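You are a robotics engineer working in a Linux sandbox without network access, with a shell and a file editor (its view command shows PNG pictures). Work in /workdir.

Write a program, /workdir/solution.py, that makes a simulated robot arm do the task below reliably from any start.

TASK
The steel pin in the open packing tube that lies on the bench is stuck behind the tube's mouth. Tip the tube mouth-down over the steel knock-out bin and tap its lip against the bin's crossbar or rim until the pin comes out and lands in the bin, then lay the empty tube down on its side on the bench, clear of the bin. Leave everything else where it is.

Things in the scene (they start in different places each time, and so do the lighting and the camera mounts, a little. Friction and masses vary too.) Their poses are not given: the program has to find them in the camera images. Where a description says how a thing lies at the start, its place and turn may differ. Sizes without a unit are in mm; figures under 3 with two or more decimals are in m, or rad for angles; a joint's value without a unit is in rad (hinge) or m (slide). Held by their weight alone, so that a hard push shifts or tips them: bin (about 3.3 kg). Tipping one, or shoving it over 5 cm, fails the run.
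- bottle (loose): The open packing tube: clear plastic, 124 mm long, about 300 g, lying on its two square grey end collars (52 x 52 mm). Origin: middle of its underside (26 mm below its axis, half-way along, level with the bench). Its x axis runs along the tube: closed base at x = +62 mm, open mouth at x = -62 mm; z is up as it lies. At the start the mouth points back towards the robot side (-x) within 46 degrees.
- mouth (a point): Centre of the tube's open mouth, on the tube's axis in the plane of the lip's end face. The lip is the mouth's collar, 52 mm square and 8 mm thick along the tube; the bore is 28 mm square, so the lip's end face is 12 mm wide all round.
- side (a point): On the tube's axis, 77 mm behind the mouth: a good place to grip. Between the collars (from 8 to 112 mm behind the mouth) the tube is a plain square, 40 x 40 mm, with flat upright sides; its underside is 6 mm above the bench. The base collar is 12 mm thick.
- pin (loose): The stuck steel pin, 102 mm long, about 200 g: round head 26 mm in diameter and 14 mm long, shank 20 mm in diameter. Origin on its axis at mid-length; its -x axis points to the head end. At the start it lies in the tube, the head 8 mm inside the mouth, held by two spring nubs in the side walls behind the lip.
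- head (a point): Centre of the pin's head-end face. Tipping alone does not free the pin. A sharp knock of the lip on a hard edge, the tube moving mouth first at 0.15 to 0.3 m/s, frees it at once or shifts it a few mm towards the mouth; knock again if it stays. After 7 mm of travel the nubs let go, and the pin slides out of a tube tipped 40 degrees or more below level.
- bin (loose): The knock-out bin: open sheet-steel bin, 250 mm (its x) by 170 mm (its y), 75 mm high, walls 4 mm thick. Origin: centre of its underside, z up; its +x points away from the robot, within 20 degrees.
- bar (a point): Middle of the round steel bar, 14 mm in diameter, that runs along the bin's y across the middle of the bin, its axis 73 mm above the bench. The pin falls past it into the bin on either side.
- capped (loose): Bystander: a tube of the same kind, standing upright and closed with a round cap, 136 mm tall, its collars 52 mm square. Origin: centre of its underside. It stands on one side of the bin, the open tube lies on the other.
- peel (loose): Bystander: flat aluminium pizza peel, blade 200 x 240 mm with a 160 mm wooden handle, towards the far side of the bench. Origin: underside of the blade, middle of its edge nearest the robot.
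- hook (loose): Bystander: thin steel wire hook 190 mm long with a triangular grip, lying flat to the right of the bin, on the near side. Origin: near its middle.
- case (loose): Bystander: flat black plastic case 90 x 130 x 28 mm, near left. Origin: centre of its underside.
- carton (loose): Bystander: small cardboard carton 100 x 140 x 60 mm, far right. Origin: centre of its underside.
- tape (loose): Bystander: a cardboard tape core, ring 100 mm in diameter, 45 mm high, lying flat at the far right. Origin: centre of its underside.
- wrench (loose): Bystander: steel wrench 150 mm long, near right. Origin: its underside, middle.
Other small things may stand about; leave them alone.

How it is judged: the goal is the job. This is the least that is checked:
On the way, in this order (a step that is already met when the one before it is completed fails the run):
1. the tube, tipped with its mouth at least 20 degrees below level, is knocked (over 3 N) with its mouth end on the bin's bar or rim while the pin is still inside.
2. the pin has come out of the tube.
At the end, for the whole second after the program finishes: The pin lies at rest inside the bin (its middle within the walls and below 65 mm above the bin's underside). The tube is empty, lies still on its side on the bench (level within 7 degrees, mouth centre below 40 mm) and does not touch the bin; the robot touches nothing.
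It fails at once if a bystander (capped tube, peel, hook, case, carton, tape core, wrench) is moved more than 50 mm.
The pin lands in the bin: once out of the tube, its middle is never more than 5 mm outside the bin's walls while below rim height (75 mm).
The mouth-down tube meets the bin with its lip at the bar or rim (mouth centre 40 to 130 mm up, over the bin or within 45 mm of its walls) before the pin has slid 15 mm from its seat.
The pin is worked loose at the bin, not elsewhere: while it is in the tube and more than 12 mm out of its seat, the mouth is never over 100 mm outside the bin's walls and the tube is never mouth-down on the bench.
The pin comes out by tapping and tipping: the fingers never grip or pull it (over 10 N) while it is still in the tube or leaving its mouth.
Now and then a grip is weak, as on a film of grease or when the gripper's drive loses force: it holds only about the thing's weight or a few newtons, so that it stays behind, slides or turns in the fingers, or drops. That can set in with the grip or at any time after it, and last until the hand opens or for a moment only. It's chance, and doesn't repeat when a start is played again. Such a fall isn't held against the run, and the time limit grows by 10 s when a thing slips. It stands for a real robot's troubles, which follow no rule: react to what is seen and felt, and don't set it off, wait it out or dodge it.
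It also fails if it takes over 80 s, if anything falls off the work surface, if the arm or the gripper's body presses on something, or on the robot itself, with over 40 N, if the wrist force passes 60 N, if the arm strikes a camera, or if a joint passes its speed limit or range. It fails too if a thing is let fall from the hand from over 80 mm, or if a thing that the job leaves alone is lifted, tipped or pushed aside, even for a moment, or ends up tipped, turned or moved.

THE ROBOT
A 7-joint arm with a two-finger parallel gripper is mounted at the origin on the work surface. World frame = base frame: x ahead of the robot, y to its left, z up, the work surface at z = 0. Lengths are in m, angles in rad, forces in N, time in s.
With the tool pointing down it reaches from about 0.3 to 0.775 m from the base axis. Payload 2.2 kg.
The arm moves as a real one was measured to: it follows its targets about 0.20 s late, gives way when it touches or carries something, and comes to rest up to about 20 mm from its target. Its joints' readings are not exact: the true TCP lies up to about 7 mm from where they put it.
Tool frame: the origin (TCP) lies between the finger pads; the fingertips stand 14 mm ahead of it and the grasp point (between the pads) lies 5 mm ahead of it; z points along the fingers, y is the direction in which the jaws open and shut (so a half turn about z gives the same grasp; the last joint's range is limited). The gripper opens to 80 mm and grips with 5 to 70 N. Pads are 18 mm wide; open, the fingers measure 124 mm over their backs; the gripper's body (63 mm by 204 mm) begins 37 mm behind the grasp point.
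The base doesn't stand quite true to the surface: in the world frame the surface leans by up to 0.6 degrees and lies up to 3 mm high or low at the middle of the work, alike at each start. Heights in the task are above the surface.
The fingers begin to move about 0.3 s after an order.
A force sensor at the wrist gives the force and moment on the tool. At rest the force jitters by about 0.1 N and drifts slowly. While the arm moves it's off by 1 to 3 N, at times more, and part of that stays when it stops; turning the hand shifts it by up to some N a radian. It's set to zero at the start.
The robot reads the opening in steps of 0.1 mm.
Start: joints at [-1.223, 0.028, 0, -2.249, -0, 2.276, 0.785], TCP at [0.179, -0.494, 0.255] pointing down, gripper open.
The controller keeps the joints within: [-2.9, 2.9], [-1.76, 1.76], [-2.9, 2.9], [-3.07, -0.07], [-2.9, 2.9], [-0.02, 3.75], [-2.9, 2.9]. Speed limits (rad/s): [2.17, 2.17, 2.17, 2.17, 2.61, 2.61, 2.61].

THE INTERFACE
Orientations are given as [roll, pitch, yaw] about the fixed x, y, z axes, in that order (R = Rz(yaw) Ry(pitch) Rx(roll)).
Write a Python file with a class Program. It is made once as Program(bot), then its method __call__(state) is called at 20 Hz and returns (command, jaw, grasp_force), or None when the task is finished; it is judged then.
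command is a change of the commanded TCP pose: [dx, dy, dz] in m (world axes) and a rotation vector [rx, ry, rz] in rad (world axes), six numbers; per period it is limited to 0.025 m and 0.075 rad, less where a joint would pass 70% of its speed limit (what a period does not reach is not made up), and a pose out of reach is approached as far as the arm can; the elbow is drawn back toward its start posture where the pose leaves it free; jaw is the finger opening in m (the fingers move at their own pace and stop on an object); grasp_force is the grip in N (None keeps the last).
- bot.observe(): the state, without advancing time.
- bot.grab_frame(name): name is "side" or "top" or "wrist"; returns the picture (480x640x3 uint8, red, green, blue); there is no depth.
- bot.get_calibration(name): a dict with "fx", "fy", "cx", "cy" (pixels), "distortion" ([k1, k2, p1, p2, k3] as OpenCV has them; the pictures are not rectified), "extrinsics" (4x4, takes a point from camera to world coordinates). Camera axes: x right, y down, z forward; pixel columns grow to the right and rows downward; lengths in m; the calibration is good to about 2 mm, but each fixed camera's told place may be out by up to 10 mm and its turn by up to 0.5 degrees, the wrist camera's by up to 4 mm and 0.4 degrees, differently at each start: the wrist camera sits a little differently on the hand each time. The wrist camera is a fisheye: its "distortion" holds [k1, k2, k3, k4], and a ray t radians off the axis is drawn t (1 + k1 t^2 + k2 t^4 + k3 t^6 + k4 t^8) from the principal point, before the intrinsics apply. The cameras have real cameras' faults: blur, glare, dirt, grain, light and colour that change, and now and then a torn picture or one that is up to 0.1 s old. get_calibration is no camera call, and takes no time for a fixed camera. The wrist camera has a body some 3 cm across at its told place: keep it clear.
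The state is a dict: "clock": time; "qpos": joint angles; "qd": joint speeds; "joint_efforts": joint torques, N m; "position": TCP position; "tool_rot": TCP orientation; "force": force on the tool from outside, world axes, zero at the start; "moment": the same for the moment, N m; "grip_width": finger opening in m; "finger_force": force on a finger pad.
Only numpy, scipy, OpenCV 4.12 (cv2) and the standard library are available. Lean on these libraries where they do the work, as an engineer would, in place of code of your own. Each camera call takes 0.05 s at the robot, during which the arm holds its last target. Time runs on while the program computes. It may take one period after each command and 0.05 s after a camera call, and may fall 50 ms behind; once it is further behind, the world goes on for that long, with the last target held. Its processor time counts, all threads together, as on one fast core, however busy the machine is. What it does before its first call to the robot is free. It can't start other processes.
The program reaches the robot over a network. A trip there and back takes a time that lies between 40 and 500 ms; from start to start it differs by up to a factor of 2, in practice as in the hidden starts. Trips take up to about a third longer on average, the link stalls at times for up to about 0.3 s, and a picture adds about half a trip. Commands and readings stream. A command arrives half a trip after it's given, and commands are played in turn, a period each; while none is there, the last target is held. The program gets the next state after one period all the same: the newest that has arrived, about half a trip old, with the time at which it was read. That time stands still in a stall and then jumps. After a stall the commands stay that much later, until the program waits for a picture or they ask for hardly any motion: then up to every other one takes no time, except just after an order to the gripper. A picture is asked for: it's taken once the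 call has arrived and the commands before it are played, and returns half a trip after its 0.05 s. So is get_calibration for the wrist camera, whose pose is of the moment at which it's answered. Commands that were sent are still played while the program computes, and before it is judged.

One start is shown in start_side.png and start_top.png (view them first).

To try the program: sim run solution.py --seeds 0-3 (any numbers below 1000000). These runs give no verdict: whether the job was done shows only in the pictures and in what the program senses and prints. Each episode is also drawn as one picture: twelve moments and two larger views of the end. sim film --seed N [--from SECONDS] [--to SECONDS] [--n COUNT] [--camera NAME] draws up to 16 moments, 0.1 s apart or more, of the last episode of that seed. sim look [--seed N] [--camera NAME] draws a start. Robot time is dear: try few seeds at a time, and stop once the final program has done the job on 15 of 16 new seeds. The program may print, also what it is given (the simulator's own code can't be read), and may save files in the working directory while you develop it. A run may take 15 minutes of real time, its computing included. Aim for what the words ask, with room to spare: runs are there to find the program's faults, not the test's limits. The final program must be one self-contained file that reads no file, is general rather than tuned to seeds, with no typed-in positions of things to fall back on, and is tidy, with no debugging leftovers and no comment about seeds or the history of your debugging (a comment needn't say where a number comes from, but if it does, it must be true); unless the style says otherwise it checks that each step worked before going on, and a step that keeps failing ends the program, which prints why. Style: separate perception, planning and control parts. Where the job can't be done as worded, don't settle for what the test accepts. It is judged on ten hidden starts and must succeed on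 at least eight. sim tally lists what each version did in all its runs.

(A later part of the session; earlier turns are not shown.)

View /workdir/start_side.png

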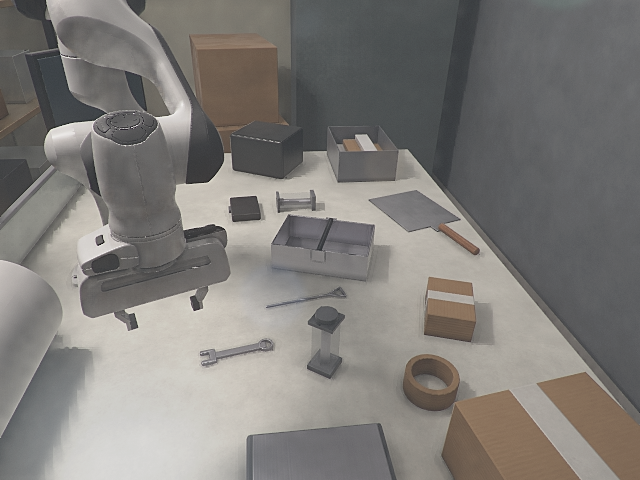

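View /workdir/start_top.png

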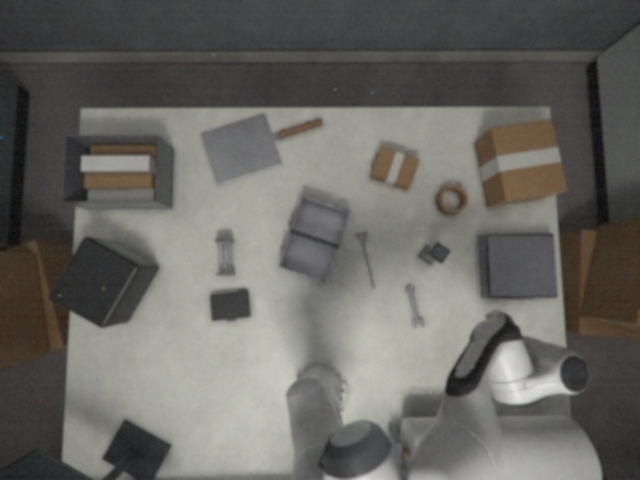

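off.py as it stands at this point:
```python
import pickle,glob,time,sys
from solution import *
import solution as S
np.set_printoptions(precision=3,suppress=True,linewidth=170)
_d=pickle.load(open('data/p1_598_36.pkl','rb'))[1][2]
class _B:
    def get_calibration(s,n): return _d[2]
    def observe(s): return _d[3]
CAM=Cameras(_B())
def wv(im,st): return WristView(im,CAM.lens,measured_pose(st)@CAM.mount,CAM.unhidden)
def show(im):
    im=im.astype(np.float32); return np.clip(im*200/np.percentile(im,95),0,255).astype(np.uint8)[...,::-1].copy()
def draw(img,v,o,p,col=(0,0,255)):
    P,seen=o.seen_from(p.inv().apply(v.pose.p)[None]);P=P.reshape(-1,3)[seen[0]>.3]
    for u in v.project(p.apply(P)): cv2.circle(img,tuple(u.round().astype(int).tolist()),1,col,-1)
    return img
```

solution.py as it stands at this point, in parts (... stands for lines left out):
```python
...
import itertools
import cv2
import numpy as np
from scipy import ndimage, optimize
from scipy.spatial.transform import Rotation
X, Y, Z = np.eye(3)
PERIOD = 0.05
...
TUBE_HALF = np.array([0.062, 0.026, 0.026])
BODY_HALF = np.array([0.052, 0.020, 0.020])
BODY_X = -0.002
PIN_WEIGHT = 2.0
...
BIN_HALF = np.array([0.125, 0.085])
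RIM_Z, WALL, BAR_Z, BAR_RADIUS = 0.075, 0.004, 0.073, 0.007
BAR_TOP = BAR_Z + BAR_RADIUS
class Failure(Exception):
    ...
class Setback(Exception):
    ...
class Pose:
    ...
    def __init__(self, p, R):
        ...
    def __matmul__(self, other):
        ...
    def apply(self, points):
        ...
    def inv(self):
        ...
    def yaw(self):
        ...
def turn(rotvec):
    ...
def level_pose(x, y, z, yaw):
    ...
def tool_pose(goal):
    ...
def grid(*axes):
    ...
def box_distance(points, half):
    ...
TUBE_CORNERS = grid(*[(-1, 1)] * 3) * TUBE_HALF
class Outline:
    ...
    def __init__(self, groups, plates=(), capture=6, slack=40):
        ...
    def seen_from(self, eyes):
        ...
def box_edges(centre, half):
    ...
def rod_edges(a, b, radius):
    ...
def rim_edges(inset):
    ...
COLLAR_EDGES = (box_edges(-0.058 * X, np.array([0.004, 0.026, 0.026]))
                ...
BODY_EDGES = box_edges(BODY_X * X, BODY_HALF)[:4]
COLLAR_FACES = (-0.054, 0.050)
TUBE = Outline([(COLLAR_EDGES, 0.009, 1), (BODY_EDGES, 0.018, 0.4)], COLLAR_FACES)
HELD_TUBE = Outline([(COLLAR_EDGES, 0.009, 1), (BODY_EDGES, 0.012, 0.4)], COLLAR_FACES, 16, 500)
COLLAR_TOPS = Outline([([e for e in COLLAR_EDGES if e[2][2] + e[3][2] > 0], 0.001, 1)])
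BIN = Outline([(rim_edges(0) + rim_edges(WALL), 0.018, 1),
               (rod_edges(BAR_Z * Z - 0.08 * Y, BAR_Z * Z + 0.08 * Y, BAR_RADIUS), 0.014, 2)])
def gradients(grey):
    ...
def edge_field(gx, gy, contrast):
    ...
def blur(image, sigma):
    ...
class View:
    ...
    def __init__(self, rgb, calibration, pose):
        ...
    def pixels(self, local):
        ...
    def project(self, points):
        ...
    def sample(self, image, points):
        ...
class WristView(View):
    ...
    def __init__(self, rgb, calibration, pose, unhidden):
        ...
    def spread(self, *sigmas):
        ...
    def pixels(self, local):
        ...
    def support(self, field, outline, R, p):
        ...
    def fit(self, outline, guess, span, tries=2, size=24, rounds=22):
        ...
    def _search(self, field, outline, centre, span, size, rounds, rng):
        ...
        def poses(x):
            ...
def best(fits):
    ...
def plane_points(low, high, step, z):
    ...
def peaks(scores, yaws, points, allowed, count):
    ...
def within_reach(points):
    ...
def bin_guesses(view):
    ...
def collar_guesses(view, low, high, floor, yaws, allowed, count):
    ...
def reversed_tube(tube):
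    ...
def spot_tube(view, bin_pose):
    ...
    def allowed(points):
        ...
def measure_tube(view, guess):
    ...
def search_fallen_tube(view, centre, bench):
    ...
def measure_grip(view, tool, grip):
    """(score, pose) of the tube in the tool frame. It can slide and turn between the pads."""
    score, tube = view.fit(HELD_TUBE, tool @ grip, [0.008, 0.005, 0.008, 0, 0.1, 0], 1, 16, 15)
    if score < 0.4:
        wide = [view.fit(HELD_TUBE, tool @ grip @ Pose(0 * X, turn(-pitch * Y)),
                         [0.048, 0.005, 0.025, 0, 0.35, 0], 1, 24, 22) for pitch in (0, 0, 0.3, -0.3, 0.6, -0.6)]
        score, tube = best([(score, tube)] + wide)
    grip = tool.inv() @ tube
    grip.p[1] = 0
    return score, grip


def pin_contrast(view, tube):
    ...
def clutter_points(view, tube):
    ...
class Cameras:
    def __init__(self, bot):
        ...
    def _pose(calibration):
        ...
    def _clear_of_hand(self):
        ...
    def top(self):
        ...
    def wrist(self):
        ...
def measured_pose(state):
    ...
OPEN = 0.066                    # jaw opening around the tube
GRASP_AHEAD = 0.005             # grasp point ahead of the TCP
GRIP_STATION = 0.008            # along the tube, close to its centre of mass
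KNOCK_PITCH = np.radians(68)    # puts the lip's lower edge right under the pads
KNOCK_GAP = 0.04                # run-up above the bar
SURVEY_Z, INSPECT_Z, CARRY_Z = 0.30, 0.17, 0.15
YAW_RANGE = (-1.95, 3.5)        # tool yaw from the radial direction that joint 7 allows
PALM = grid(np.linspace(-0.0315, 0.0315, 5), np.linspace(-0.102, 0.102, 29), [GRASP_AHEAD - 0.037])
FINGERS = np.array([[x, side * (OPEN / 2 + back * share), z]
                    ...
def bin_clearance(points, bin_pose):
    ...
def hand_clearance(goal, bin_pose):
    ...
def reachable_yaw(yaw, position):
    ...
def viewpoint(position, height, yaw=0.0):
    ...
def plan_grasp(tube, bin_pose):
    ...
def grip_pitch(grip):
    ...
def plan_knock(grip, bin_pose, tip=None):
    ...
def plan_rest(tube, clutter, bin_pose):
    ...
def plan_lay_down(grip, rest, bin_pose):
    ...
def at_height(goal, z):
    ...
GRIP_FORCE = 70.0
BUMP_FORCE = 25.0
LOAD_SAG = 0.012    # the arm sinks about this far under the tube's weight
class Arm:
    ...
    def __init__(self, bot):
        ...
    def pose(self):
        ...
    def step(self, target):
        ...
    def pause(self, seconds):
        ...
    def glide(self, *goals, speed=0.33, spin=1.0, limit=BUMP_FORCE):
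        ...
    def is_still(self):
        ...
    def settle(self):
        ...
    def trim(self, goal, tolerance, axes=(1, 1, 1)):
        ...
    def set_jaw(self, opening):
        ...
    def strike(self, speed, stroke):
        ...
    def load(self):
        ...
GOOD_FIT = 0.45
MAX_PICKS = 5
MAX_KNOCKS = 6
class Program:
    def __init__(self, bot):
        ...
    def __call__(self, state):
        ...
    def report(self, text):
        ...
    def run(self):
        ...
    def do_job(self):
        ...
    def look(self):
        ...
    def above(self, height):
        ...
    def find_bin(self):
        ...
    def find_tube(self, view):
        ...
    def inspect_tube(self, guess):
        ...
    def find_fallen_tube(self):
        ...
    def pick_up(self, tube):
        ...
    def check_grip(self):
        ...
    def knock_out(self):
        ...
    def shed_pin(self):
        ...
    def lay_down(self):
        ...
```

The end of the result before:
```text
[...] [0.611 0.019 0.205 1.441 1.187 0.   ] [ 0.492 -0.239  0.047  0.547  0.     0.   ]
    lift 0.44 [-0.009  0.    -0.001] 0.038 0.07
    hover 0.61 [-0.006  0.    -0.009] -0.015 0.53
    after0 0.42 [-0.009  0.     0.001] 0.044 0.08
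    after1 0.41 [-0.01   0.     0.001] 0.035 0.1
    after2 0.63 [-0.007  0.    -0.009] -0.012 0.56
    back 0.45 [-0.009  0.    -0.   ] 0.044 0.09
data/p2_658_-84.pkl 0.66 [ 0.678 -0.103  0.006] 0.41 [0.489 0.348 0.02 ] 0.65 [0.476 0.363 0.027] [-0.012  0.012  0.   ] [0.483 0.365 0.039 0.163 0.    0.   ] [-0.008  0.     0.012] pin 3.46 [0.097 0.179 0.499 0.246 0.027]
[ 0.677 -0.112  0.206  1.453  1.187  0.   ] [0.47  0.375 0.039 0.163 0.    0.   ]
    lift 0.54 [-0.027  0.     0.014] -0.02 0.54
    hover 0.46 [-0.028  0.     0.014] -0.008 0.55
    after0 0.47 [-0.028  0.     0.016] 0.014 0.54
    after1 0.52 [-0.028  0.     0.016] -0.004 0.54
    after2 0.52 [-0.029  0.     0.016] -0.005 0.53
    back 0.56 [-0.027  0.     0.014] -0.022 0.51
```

```bash
cd /workdir; python3 - <<'E'
s=open('solution.py').read()
s=s.replace("    if score < 0.4:\n        wide","    if score < 0.4 or np.linalg.norm(tube.p - tool.apply(grip.p)) > 0.007:\n        wide")
open('solution.py','w').write(s)
E
cat > go.sh <<'E'
#!/bin/bash
cat solution.py devtail.py $2 > dev.py; sim run dev.py --seeds $1
E
chmod +x go.sh; ./go.sh 5-8
```

```text
seed 5: stopped at 80.00 s: out of time (80.0 s, 2.83 s of it while the program computed)
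  peaks (forces smoothed over 0.04 s; joint_speed as a share of its limit): {'wrist_N': 22.27, 'joint_speed': 0.65}
  printed:
      6.1 s: bin 0.68 [0.639 0.03  0.001]
      6.1 s: spot 0.73 [0.527 0.273 0.016]
      9.9 s: inspect 0.67 [0.52  0.273 0.024]
     11.4 s: closer 0.66 [0.519 0.274 0.024]
     19.1 s: grip 0.44 [-0.012  0.     0.007] -2
     24.6 s: grip 0.53 [-0.012  0.     0.008] -1
     28.0 s: grip 0.57 [-0.012  0.     0.009] 1
     28.3 s: knock 1: 17 N, load down by -0.1 N
     31.3 s: grip 0.55 [-0.012  0.     0.009] 1
     31.6 s: knock 2: 45 N, load down by 0.0 N
     33.5 s: grip 0.55 [-0.012  0.     0.009] 0
     33.8 s: knock 3: 55 N, load down by -0.1 N
     35.8 s: grip 0.55 [-0.012  0.     0.009] 0
     36.1 s: knock 4: 24 N, load down by -0.0 N
     38.0 s: grip 0.56 [-0.012  0.     0.008] -0
     38.3 s: knock 5: 20 N, load down by -0.0 N
     40.3 s: grip 0.55 [-0.011  0.     0.008] -0
     40.5 s: knock 6: 23 N, load down by -0.0 N
     40.5 s: the pin stays in with this grip
     46.0 s: grip 0.59 [-0.011  0.     0.007] -1
     49.8 s: touch 8.1 0.003
     53.1 s: inspect 0.66 [0.523 0.29  0.024]
     53.1 s: contrast 0.10 of 3.07
     54.7 s: closer 0.65 [0.522 0.291 0.025]
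     62.3 s: grip 0.60 [-0.012  0.     0.011] 1
     67.8 s: grip 0.54 [-0.012  0.     0.01 ] 1
     71.0 s: grip 0.55 [-0.012  0.     0.008] -0
     71.3 s: knock 1: 27 N, load down by -0.2 N
     74.3 s: grip 0.55 [-0.012  0.     0.009] -1
     74.6 s: knock 2: 26 N, load down by -0.1 N
     76.5 s: grip 0.56 [-0.012  0.     0.01 ] 0
     76.8 s: knock 3: 20 N, load down by -0.1 N
     78.7 s: grip 0.59 [-0.011  0.     0.009] -1
     79.0 s: knock 4: 18 N, load down by -0.1 N
seed 6: ran (81.56 s, 5.97 s of it while the program computed)
  peaks (forces smoothed over 0.04 s; joint_speed as a share of its limit): {'wrist_N': 25.5, 'joint_speed': 0.7}
  printed:
      5.3 s: bin 0.66 [0.508 0.048 0.007]
      5.3 s: spot 0.46 [0.565 0.201 0.032]
      9.6 s: inspect 0.64 [0.562 0.207 0.031]
     11.0 s: closer 0.64 [0.56  0.208 0.031]
     16.2 s: grip 0.32 [-0.02   0.     0.004] 27
     21.1 s: grip 0.38 [0.003 0.    0.002] 54
     25.4 s: grip 0.43 [ 0.002  0.    -0.004] 52
     25.7 s: knock 1: 23 N, load down by 0.3 N
     28.5 s: grip 0.52 [-0.004  0.    -0.011] 44
     29.3 s: knock 2: 14 N, load down by 0.3 N
     32.0 s: grip 0.45 [-0.001  0.    -0.009] 45
     32.2 s: knock 3: 11 N, load down by 0.4 N
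     34.1 s: grip 0.50 [ 0.001  0.    -0.006] 49
     34.4 s: knock 4: 12 N, load down by 0.5 N
     37.0 s: grip 0.57 [ 0.005  0.    -0.003] 47
     37.3 s: knock 5: 63 N, load down by 0.3 N
     39.2 s: grip 0.56 [ 0.006  0.    -0.003] 48
     39.4 s: knock 6: 62 N, load down by 0.5 N
     39.4 s: the pin stays in with this grip
     43.6 s: grip 0.29 [ 0.013  0.    -0.02 ] 81
     45.0 s: grip 0.31 [ 0.014  0.    -0.015] 78
     45.0 s: the grip cannot be seen; going by its last measurement
     48.7 s: touch 14.2 0.013
     52.0 s: inspect 0.54 [0.506 0.223 0.03 ]
     52.0 s: contrast 1.15 of 1.23
     53.8 s: closer 0.63 [0.505 0.224 0.031]
     58.9 s: grip 0.50 [-0.011  0.     0.022] 7
     63.8 s: grip 0.56 [-0.011  0.     0.022] 7
     67.0 s: grip 0.56 [-0.011  0.     0.022] 7
     67.2 s: knock 1: 17 N, load down by 2.4 N
     68.9 s: shed 2.4
     73.4 s: grip 0.53 [-0.012  0.     0.022] 7
     76.8 s: touch 4.1 -0.004
     79.9 s: inspect 0.64 [0.561 0.23  0.031]
     79.9 s: contrast 0.13 of 1.23
     79.9 s: done: the tube is empty and lies on the bench
    tag 508_48
seed 7: ran (37.43 s, 1.99 s of it while the program computed)
  peaks (forces smoothed over 0.04 s; joint_speed as a share of its limit): {'wrist_N': 20.06, 'joint_speed': 0.4}
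  printed:
      4.8 s: bin 0.67 [ 0.597 -0.051  0.005]
      4.8 s: spot 0.53 [ 0.545 -0.243  0.035]
      7.9 s: inspect 0.62 [ 0.545 -0.24   0.033]
      9.4 s: closer 0.63 [ 0.545 -0.239  0.034]
     15.4 s: grip 0.53 [0.006 0.    0.016] -1
     19.3 s: grip 0.52 [0.007 0.    0.017] -0
     22.7 s: grip 0.57 [0.006 0.    0.018] -1
     23.0 s: knock 1: 48 N, load down by 2.4 N
     24.7 s: shed 2.5
     28.4 s: grip 0.57 [0.006 0.    0.017] -2
     32.2 s: touch 5.5 -0.002
     35.7 s: inspect 0.67 [ 0.543 -0.252  0.034]
     35.7 s: contrast 0.08 of 1.67
     35.7 s: done: the tube is empty and lies on the bench
    tag 597_-51
seed 8: ran (44.92 s, 4.43 s of it while the program computed)
  peaks (forces smoothed over 0.04 s; joint_speed as a share of its limit): {'wrist_N': 18.62, 'joint_speed': 0.68}
  printed:
      6.2 s: bin 0.68 [0.564 0.12  0.004]
      6.2 s: spot 0.47 [0.509 0.295 0.022]
      9.5 s: inspect 0.57 [0.506 0.297 0.028]
     11.0 s: closer 0.68 [0.504 0.299 0.028]
     17.4 s: grip 0.31 [-0.011  0.     0.016] 2
     18.8 s: grip 0.31 [-0.011  0.     0.016] 2
     18.8 s: the grip cannot be seen; going by its last measurement
     24.1 s: grip 0.31 [-0.011  0.     0.016] 2
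     25.4 s: grip 0.30 [-0.011  0.     0.015] 1
     25.4 s: the grip cannot be seen; going by its last measurement
     29.2 s: grip 0.39 [-0.011  0.     0.015] -1
     29.9 s: knock 1: 51 N, load down by 2.4 N
     31.6 s: shed 2.2
     36.3 s: grip 0.52 [-0.011  0.     0.012] -1
     40.0 s: touch 5.0 -0.002
     43.2 s: inspect 0.68 [0.489 0.308 0.027]
     43.2 s: contrast 0.07 of 2.28
     43.2 s: done: the tube is empty and lies on the bench
    tag 564_120
seed 5 drawn, picture: /workdir/pics/film_12_5.png
seed 6 drawn, picture: /workdir/pics/film_12_6.png
seed 7 drawn, picture: /workdir/pics/film_12_7.png
seed 8 drawn, picture: /workdir/pics/film_12_8.png
4 run
```

View /workdir/pics/film_12_5.png

```bash
cd /workdir; cat > vr.py <<'E'
from off import *
d=pickle.load(open(f'data/r_{sys.argv[1]}.pkl','rb'))
ims=[cv2.putText(show(im),'%d %.1f '%(i,st['clock'])+d['msgs'][min(k,len(d['msgs'])-1)][:30],(5,22),0,.7,(0,0,255),2) for i,(n,im,st,k) in enumerate(d['pics']) if n=='wrist']
if len(sys.argv)>2: ims=[ims[int(i)-1] for i in sys.argv[2:]]
ims=[cv2.resize(i,(480,360),interpolation=cv2.INTER_AREA) for i in ims];ims+=[0*ims[0]]*(-len(ims)%4)
cv2.imwrite('m.png',np.vstack([np.hstack(ims[i:i+4]) for i in range(0,len(ims),4)]))
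E
cat > lg.py <<'E'
from off import *
d=pickle.load(open(f'data/r_{sys.argv[1]}.pkl','rb'));a,b,n=map(float,sys.argv[2:5])
for st,t in d['log'][::int(n)]:
    if a<st['clock']<b:
        r=st['tool_rot'];print('%.2f'%st['clock'],t,st['position'],np.array([r[2],-r[1],(r[0])%(2*np.pi)-np.pi]).round(2),st['force'].round(1),st['moment'].round(2),'%.4f %.0f'%(st['grip_width'],st['finger_force']),st['qpos'].round(1),abs(st['qd']).argmax()+1,abs(st['qd']).max().round(2))
E
sed -i 's/linewidth=170/linewidth=250/' off.py; python3 vr.py 508_48; python3 lg.py 508_48 11 26 5; sim film --seed 5 --from 18 --to 30 --n 16
```

View /workdir/m.png

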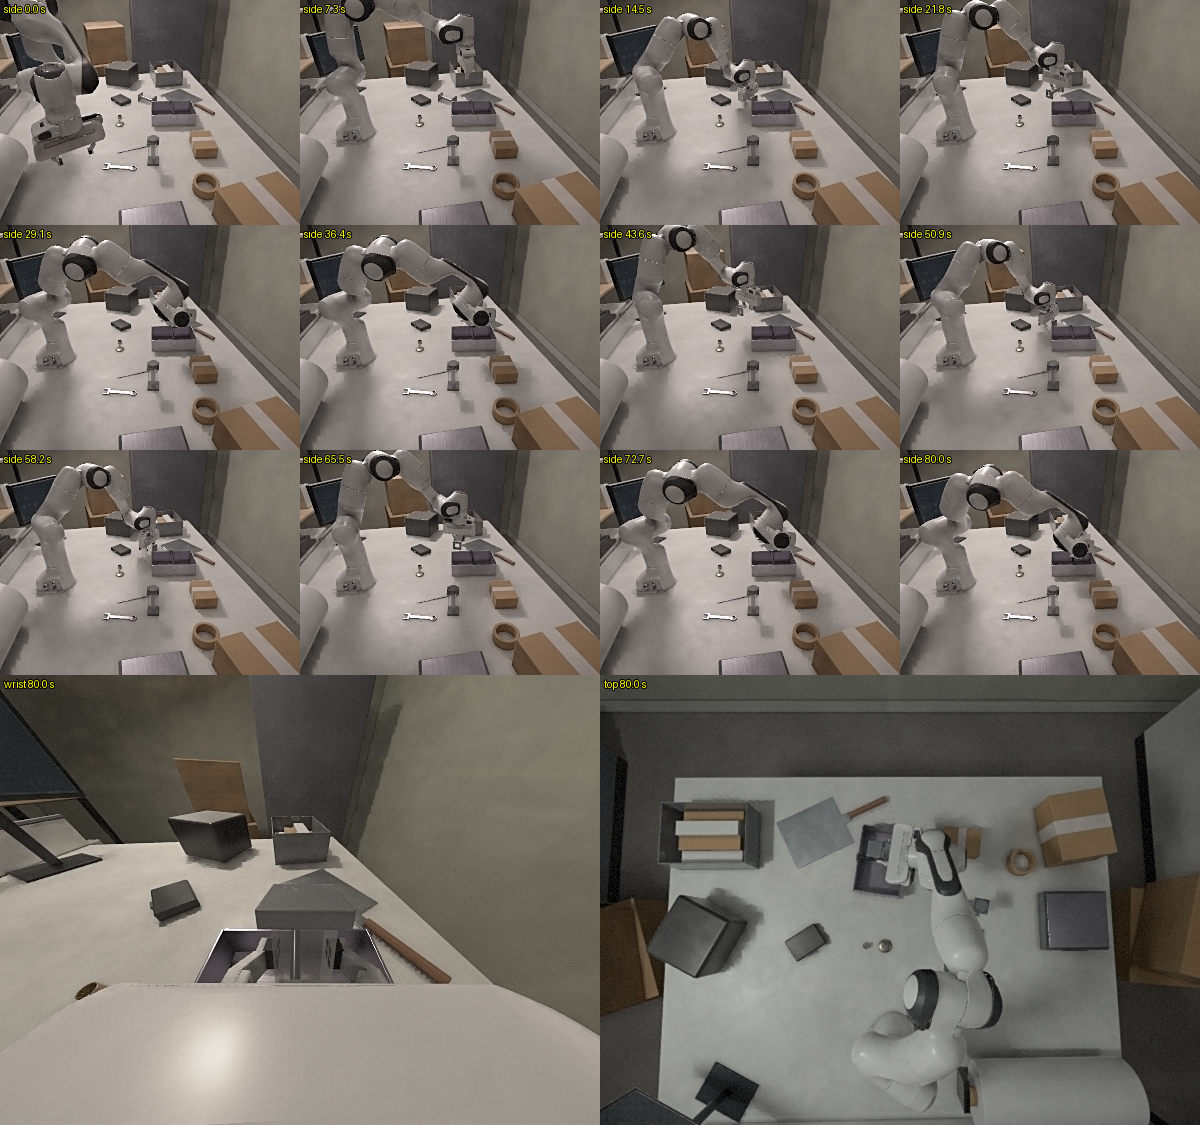

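```text
11.27 [ 0.547  0.212  0.111 -0.287  0.    -0.039] [0.538 0.206 0.112] [-0.27 -0.01 -0.01] [-1.  -0.3  0.1] [ 0.05  0.01 -0.01] 0.0660 0 [ 0.2  0.4  0.1 -2.1 -0.1  2.5  1.5] 3 0.0
11.53 [ 0.569  0.209  0.086 -0.287  0.    -0.209] [0.538 0.206 0.112] [-0.27 -0.01 -0.01] [-0.9  0.   0.2] [ 0.06  0.03 -0.01] 0.0660 0 [ 0.2  0.4  0.1 -2.1 -0.1  2.5  1.5] 3 0.07
11.77 [ 0.569  0.209  0.053 -0.287  0.    -0.209] [0.546 0.201 0.107] [-0.28 -0.01 -0.11] [ 0.1 -0.7  1.2] [ 0.11  0.   -0.01] 0.0660 0 [ 0.3  0.5  0.1 -2.  -0.2  2.4  1.6] 6 0.57
12.01 [ 0.569  0.209  0.051 -0.287  0.    -0.209] [0.558 0.206 0.081] [-0.28 -0.01 -0.18] [-1.  -0.3  0.8] [ 0.35 -0.11 -0.03] 0.0660 0 [ 0.4  0.6  0.  -1.9 -0.2  2.4  1.6] 2 0.38
12.22 [ 0.569  0.209  0.051 -0.287  0.    -0.209] [0.558 0.204 0.054] [-0.28 -0.02 -0.2 ] [-1.   0.1 -0.5] [ 0.33 -0.09 -0.01] 0.0660 0 [ 0.4  0.6  0.  -1.9 -0.2  2.4  1.6] 2 0.18
12.82 [ 0.575  0.214  0.047 -0.287  0.    -0.209] [0.563 0.204 0.052] [-0.28 -0.01 -0.21] [-0.8 -0.3 -0.2] [ 0.34 -0.11 -0.01] 0.0660 0 [ 0.4  0.6 -0.  -1.9 -0.2  2.4  1.6] 3 0.01
13.07 [ 0.575  0.214  0.047 -0.287  0.    -0.209] [0.565 0.205 0.052] [-0.28 -0.01 -0.21] [-0.3 -0.8 -0.5] [ 0.34 -0.1  -0.01] 0.0660 0 [ 0.4  0.6 -0.  -1.9 -0.2  2.4  1.6] 4 0.09
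13.51 [ 0.575  0.214  0.047 -0.287  0.    -0.209] [0.569 0.208 0.048] [-0.27 -0.   -0.21] [-0.8  0.1 -0.4] [ 0.36 -0.09 -0.02] 0.0660 0 [ 0.4  0.7 -0.  -1.9 -0.2  2.4  1.6] 3 0.03
13.77 [ 0.575  0.214  0.047 -0.287  0.    -0.209] [0.569 0.208 0.048] [-0.27 -0.   -0.21] [-0.9 -0.2  0.2] [ 0.35 -0.08 -0.01] 0.0660 0 [ 0.4  0.7 -0.  -1.9 -0.2  2.4  1.6] 3 0.01
14.01 [ 0.575  0.214  0.047 -0.287  0.    -0.209] [0.57  0.207 0.048] [-0.27 -0.   -0.21] [-0.9 -0.5 -0.1] [ 0.35 -0.09 -0.01] 0.0612 0 [ 0.4  0.7 -0.  -1.9 -0.2  2.4  1.6] 3 0.02
14.26 [ 0.575  0.214  0.047 -0.287  0.    -0.209] [0.57  0.208 0.048] [-0.28 -0.   -0.21] [-1.6 -0.3  0.4] [0.42 0.08 0.  ] 0.0407 68 [ 0.4  0.7 -0.  -1.9 -0.2  2.4  1.6] 1 0.02
14.70 [ 0.575  0.214  0.056 -0.287  0.    -0.209] [0.569 0.208 0.048] [-0.28 -0.   -0.22] [-0.8 -0.2 -0. ] [ 0.45 -0.1   0.04] 0.0407 68 [ 0.4  0.7 -0.  -1.9 -0.2  2.4  1.6] 1 0.01
14.96 [ 0.575  0.213  0.102 -0.287  0.    -0.189] [0.57  0.208 0.048] [-0.28 -0.   -0.22] [-1.3 -0.1 -0.7] [ 0.45 -0.04  0.03] 0.0407 68 [ 0.4  0.7 -0.  -1.9 -0.2  2.4  1.6] 1 0.01
15.20 [ 0.57   0.21   0.147 -0.287  0.    -0.035] [0.572 0.209 0.054] [-0.28  0.   -0.21] [-0.   0.3 -6.9] [ 0.55 -0.22 -0.02] 0.0407 68 [ 0.4  0.7 -0.  -1.9 -0.2  2.4  1.6] 6 0.15
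15.45 [ 0.569  0.209  0.157 -0.287  0.     0.   ] [0.58  0.214 0.095] [-0.29  0.01 -0.15] [-1.7  0.6 -6.2] [ 0.45 -0.23 -0.01] 0.0407 68 [ 0.4  0.6 -0.  -1.9 -0.1  2.4  1.6] 2 0.48
15.70 [ 0.569  0.209  0.157 -0.287  0.     0.   ] [0.578 0.207 0.142] [-0.3  -0.   -0.05] [-0.8  0.8 -3. ] [ 0.08 -0.13 -0.03] 0.0407 68 [ 0.4  0.5 -0.  -1.9 -0.   2.4  1.5] 2 0.35
16.82 [ 0.569  0.208  0.157 -0.271  0.     0.   ] [0.568 0.204 0.144] [-0.29 -0.01 -0.03] [-0.9 -0.2 -4.6] [ 0.07 -0.1  -0.01] 0.0407 68 [ 0.4  0.4 -0.  -2.  -0.   2.4  1.5] 5 0.0
17.05 [ 0.567  0.204  0.158 -0.178  0.     0.   ] [0.568 0.204 0.144] [-0.29 -0.01 -0.03] [-0.9 -0.3 -4.6] [ 0.07 -0.1  -0.01] 0.0407 68 [ 0.4  0.4 -0.  -2.  -0.   2.4  1.5] 7 0.01
17.32 [ 0.564  0.197  0.159 -0.018  0.     0.   ] [0.568 0.203 0.144] [-0.26 -0.01 -0.03] [-1.5  0.4 -5.3] [ 0.09 -0.09 -0.03] 0.0407 68 [ 0.4  0.4 -0.  -2.  -0.   2.4  1.4] 7 0.11
17.57 [0.561 0.189 0.16  0.189 0.    0.   ] [0.567 0.202 0.143] [-0.21 -0.01 -0.03] [-0.2 -0.1 -5.6] [ 0.1  -0.11 -0.03] 0.0407 68 [ 0.3  0.4  0.  -2.  -0.   2.4  1.4] 7 0.43
17.83 [0.557 0.178 0.161 0.426 0.    0.   ] [0.566 0.196 0.143] [-0.06 -0.02 -0.02] [-0.8  0.3 -5. ] [ 0.09 -0.13 -0.03] 0.0407 68 [ 0.3  0.4  0.  -2.  -0.   2.4  1.2] 7 0.73
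18.07 [0.552 0.168 0.163 0.675 0.    0.   ] [0.563 0.188 0.144] [ 0.12 -0.02 -0.01] [-0.8 -0.7 -4.2] [ 0.05 -0.1  -0.04] 0.0407 68 [ 0.3  0.4  0.  -2.  -0.   2.4  1. ] 7 0.91
18.32 [0.548 0.157 0.164 0.918 0.    0.   ] [0.559 0.179 0.146] [ 0.35 -0.03  0.  ] [-1.9 -0.2 -5.6] [ 0.04 -0.11 -0.04] 0.0407 68 [ 0.2  0.4  0.1 -2.1 -0.   2.4  0.8] 7 1.01
18.57 [0.544 0.148 0.165 1.136 0.    0.   ] [0.555 0.169 0.147] [ 0.59 -0.02  0.02] [-0.7 -0.2 -5.3] [ 0.03 -0.1  -0.04] 0.0407 68 [ 0.2  0.4  0.1 -2.1 -0.   2.4  0.5] 7 1.04
18.82 [0.541 0.141 0.166 1.311 0.    0.   ] [0.55  0.158 0.149] [ 0.84 -0.02  0.03] [-1.3  0.1 -5.1] [ 0.02 -0.1  -0.03] 0.0407 68 [ 0.2  0.3  0.1 -2.1 -0.   2.4  0.3] 7 1.0
19.07 [0.539 0.134 0.168 1.425 0.017 0.   ] [0.546 0.149 0.15 ] [ 1.05 -0.01  0.03] [-1.2  0.1 -4.5] [ 0.   -0.09 -0.03] 0.0407 68 [ 0.1  0.3  0.1 -2.1 -0.   2.4  0. ] 7 0.89
19.32 [0.531 0.116 0.181 1.461 0.178 0.   ] [0.543 0.141 0.152] [ 1.25 -0.    0.03] [-1.2 -1.1 -5.3] [-0.01 -0.08 -0.02] 0.0407 68 [ 0.1  0.3  0.1 -2.2 -0.   2.4 -0.2] 7 0.69
19.58 [0.521 0.091 0.199 1.461 0.42  0.   ] [0.54  0.134 0.153] [1.39 0.01 0.03] [-0.7 -0.7 -3.9] [-0.04 -0.09 -0.04] 0.0407 68 [ 0.1  0.3  0.1 -2.2 -0.   2.4 -0.3] 7 0.66
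19.82 [0.512 0.068 0.216 1.461 0.636 0.   ] [0.536 0.122 0.161] [1.43 0.14 0.04] [ 0.2 -0.3 -5.4] [-0.3  -0.09 -0.04] 0.0407 68 [ 0.   0.3  0.2 -2.2  0.2  2.5 -0.6] 7 1.37
20.08 [0.509 0.06  0.222 1.461 0.717 0.   ] [0.529 0.091 0.179] [1.43 0.37 0.04] [-0.6 -0.9 -3.9] [-1.02  0.05 -0.04] 0.0407 68 [-0.1  0.2  0.2 -2.3  0.5  2.4 -1. ] 7 1.44
20.15 [0.509 0.06  0.222 1.461 0.717 0.   ] [0.526 0.082 0.184] [1.43 0.44 0.04] [-0.7 -0.7 -3.7] [-1.17  0.1  -0.02] 0.0407 68 [-0.1  0.2  0.2 -2.3  0.6  2.4 -1.1] 7 1.28
20.57 [0.509 0.06  0.221 1.461 0.715 0.   ] [0.511 0.052 0.205] [1.44 0.68 0.03] [-0.6 -2.1 -3.9] [-1.73  0.2  -0.01] 0.0407 68 [-0.2  0.1  0.2 -2.3  0.9  2.2 -1.4] 7 0.15
21.88 [0.51  0.066 0.203 1.461 0.698 0.   ] [0.51  0.054 0.206] [1.44 0.69 0.03] [-0.8 -0.9 -5.1] [-1.7   0.19 -0.01] 0.0407 68 [-0.2  0.1  0.2 -2.3  0.9  2.2 -1.4] 1 0.0
22.12 [0.51  0.066 0.203 1.461 0.698 0.   ] [0.507 0.057 0.203] [1.45 0.69 0.03] [-1.8 -1.4 -4.8] [-1.65  0.19 -0.01] 0.0407 68 [-0.2  0.1  0.2 -2.3  0.9  2.2 -1.4] 6 0.08
22.56 [0.511 0.067 0.202 1.461 0.698 0.   ] [0.504 0.062 0.194] [1.45 0.69 0.04] [-1.4 -0.7 -5.3] [-1.69  0.2  -0.01] 0.0407 68 [-0.2  0.1  0.2 -2.3  0.9  2.2 -1.4] 3 0.01
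22.81 [0.516 0.07  0.199 1.461 0.698 0.   ] [0.504 0.061 0.194] [1.45 0.69 0.04] [-1.1 -0.5 -5.5] [-1.68  0.19 -0.  ] 0.0407 68 [-0.2  0.1  0.2 -2.3  0.9  2.2 -1.4] 1 0.0
23.06 [0.516 0.07  0.199 1.461 0.698 0.   ] [0.505 0.063 0.193] [1.45 0.69 0.04] [-1.1 -0.9 -5. ] [-1.67  0.16 -0.02] 0.0407 68 [-0.2  0.1  0.2 -2.3  0.9  2.2 -1.4] 6 0.05
23.49 [0.516 0.07  0.199 1.461 0.698 0.   ] [0.505 0.065 0.19 ] [1.44 0.69 0.04] [-1.3 -1.  -4.8] [-1.69  0.17 -0.02] 0.0407 68 [-0.2  0.1  0.2 -2.3  0.9  2.2 -1.4] 3 0.01
23.74 [0.516 0.07  0.147 1.461 0.698 0.   ] [0.505 0.065 0.19 ] [1.44 0.68 0.04] [-1.2 -0.9 -5. ] [-1.68  0.17 -0.03] 0.0407 68 [-0.2  0.1  0.2 -2.3  0.9  2.2 -1.4] 1 0.0
23.99 [0.516 0.07  0.131 1.461 0.698 0.   ] [0.506 0.065 0.183] [1.45 0.69 0.03] [-0.2 -0.2 -3.2] [-1.47  0.13 -0.04] 0.0407 68 [-0.2  0.2  0.2 -2.3  0.9  2.3 -1.4] 7 0.31
24.24 [0.516 0.07  0.18  1.461 0.698 0.   ] [0.51  0.073 0.151] [1.45 0.72 0.02] [-2.1  3.3 11.7] [0.88 0.49 0.11] 0.0403 69 [-0.2  0.2  0.2 -2.3  1.   2.3 -1.5] 2 0.2
24.49 [0.516 0.07  0.199 1.461 0.698 0.   ] [0.512 0.072 0.15 ] [1.46 0.71 0.01] [-1.3 -0.5 -4. ] [-1.53  0.29  0.01] 0.0400 69 [-0.2  0.3  0.2 -2.3  1.   2.3 -1.5] 5 0.11
24.74 [0.516 0.07  0.199 1.461 0.698 0.   ] [0.515 0.068 0.171] [1.46 0.7  0.  ] [-2.2 -0.7 -4.8] [-1.62  0.24  0.01] 0.0400 69 [-0.2  0.2  0.2 -2.3  1.   2.3 -1.5] 2 0.26
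25.00 [0.516 0.07  0.199 1.461 0.698 0.   ] [0.517 0.069 0.187] [ 1.47  0.7  -0.01] [-0.8 -0.8 -4.5] [-1.59  0.23 -0.02] 0.0400 69 [-0.2  0.2  0.2 -2.3  1.   2.3 -1.4] 6 0.01
25.62 [0.516 0.07  0.199 1.461 0.698 0.   ] [0.516 0.068 0.186] [ 1.47  0.7  -0.01] [-0.8 -0.3 -4.8] [-1.64  0.24  0.01] 0.0400 69 [-0.2  0.2  0.2 -2.3  1.   2.3 -1.4] 2 0.0
25.86 [0.511 0.074 0.199 1.461 0.698 0.   ] [0.516 0.068 0.186] [ 1.47  0.7  -0.01] [-0.8 -0.2 -4.9] [-1.64  0.25  0.  ] 0.0400 69 [-0.2  0.2  0.2 -2.3  1.   2.3 -1.4] 3 0.0
picture: /workdir/pics/part_0_5.png
```

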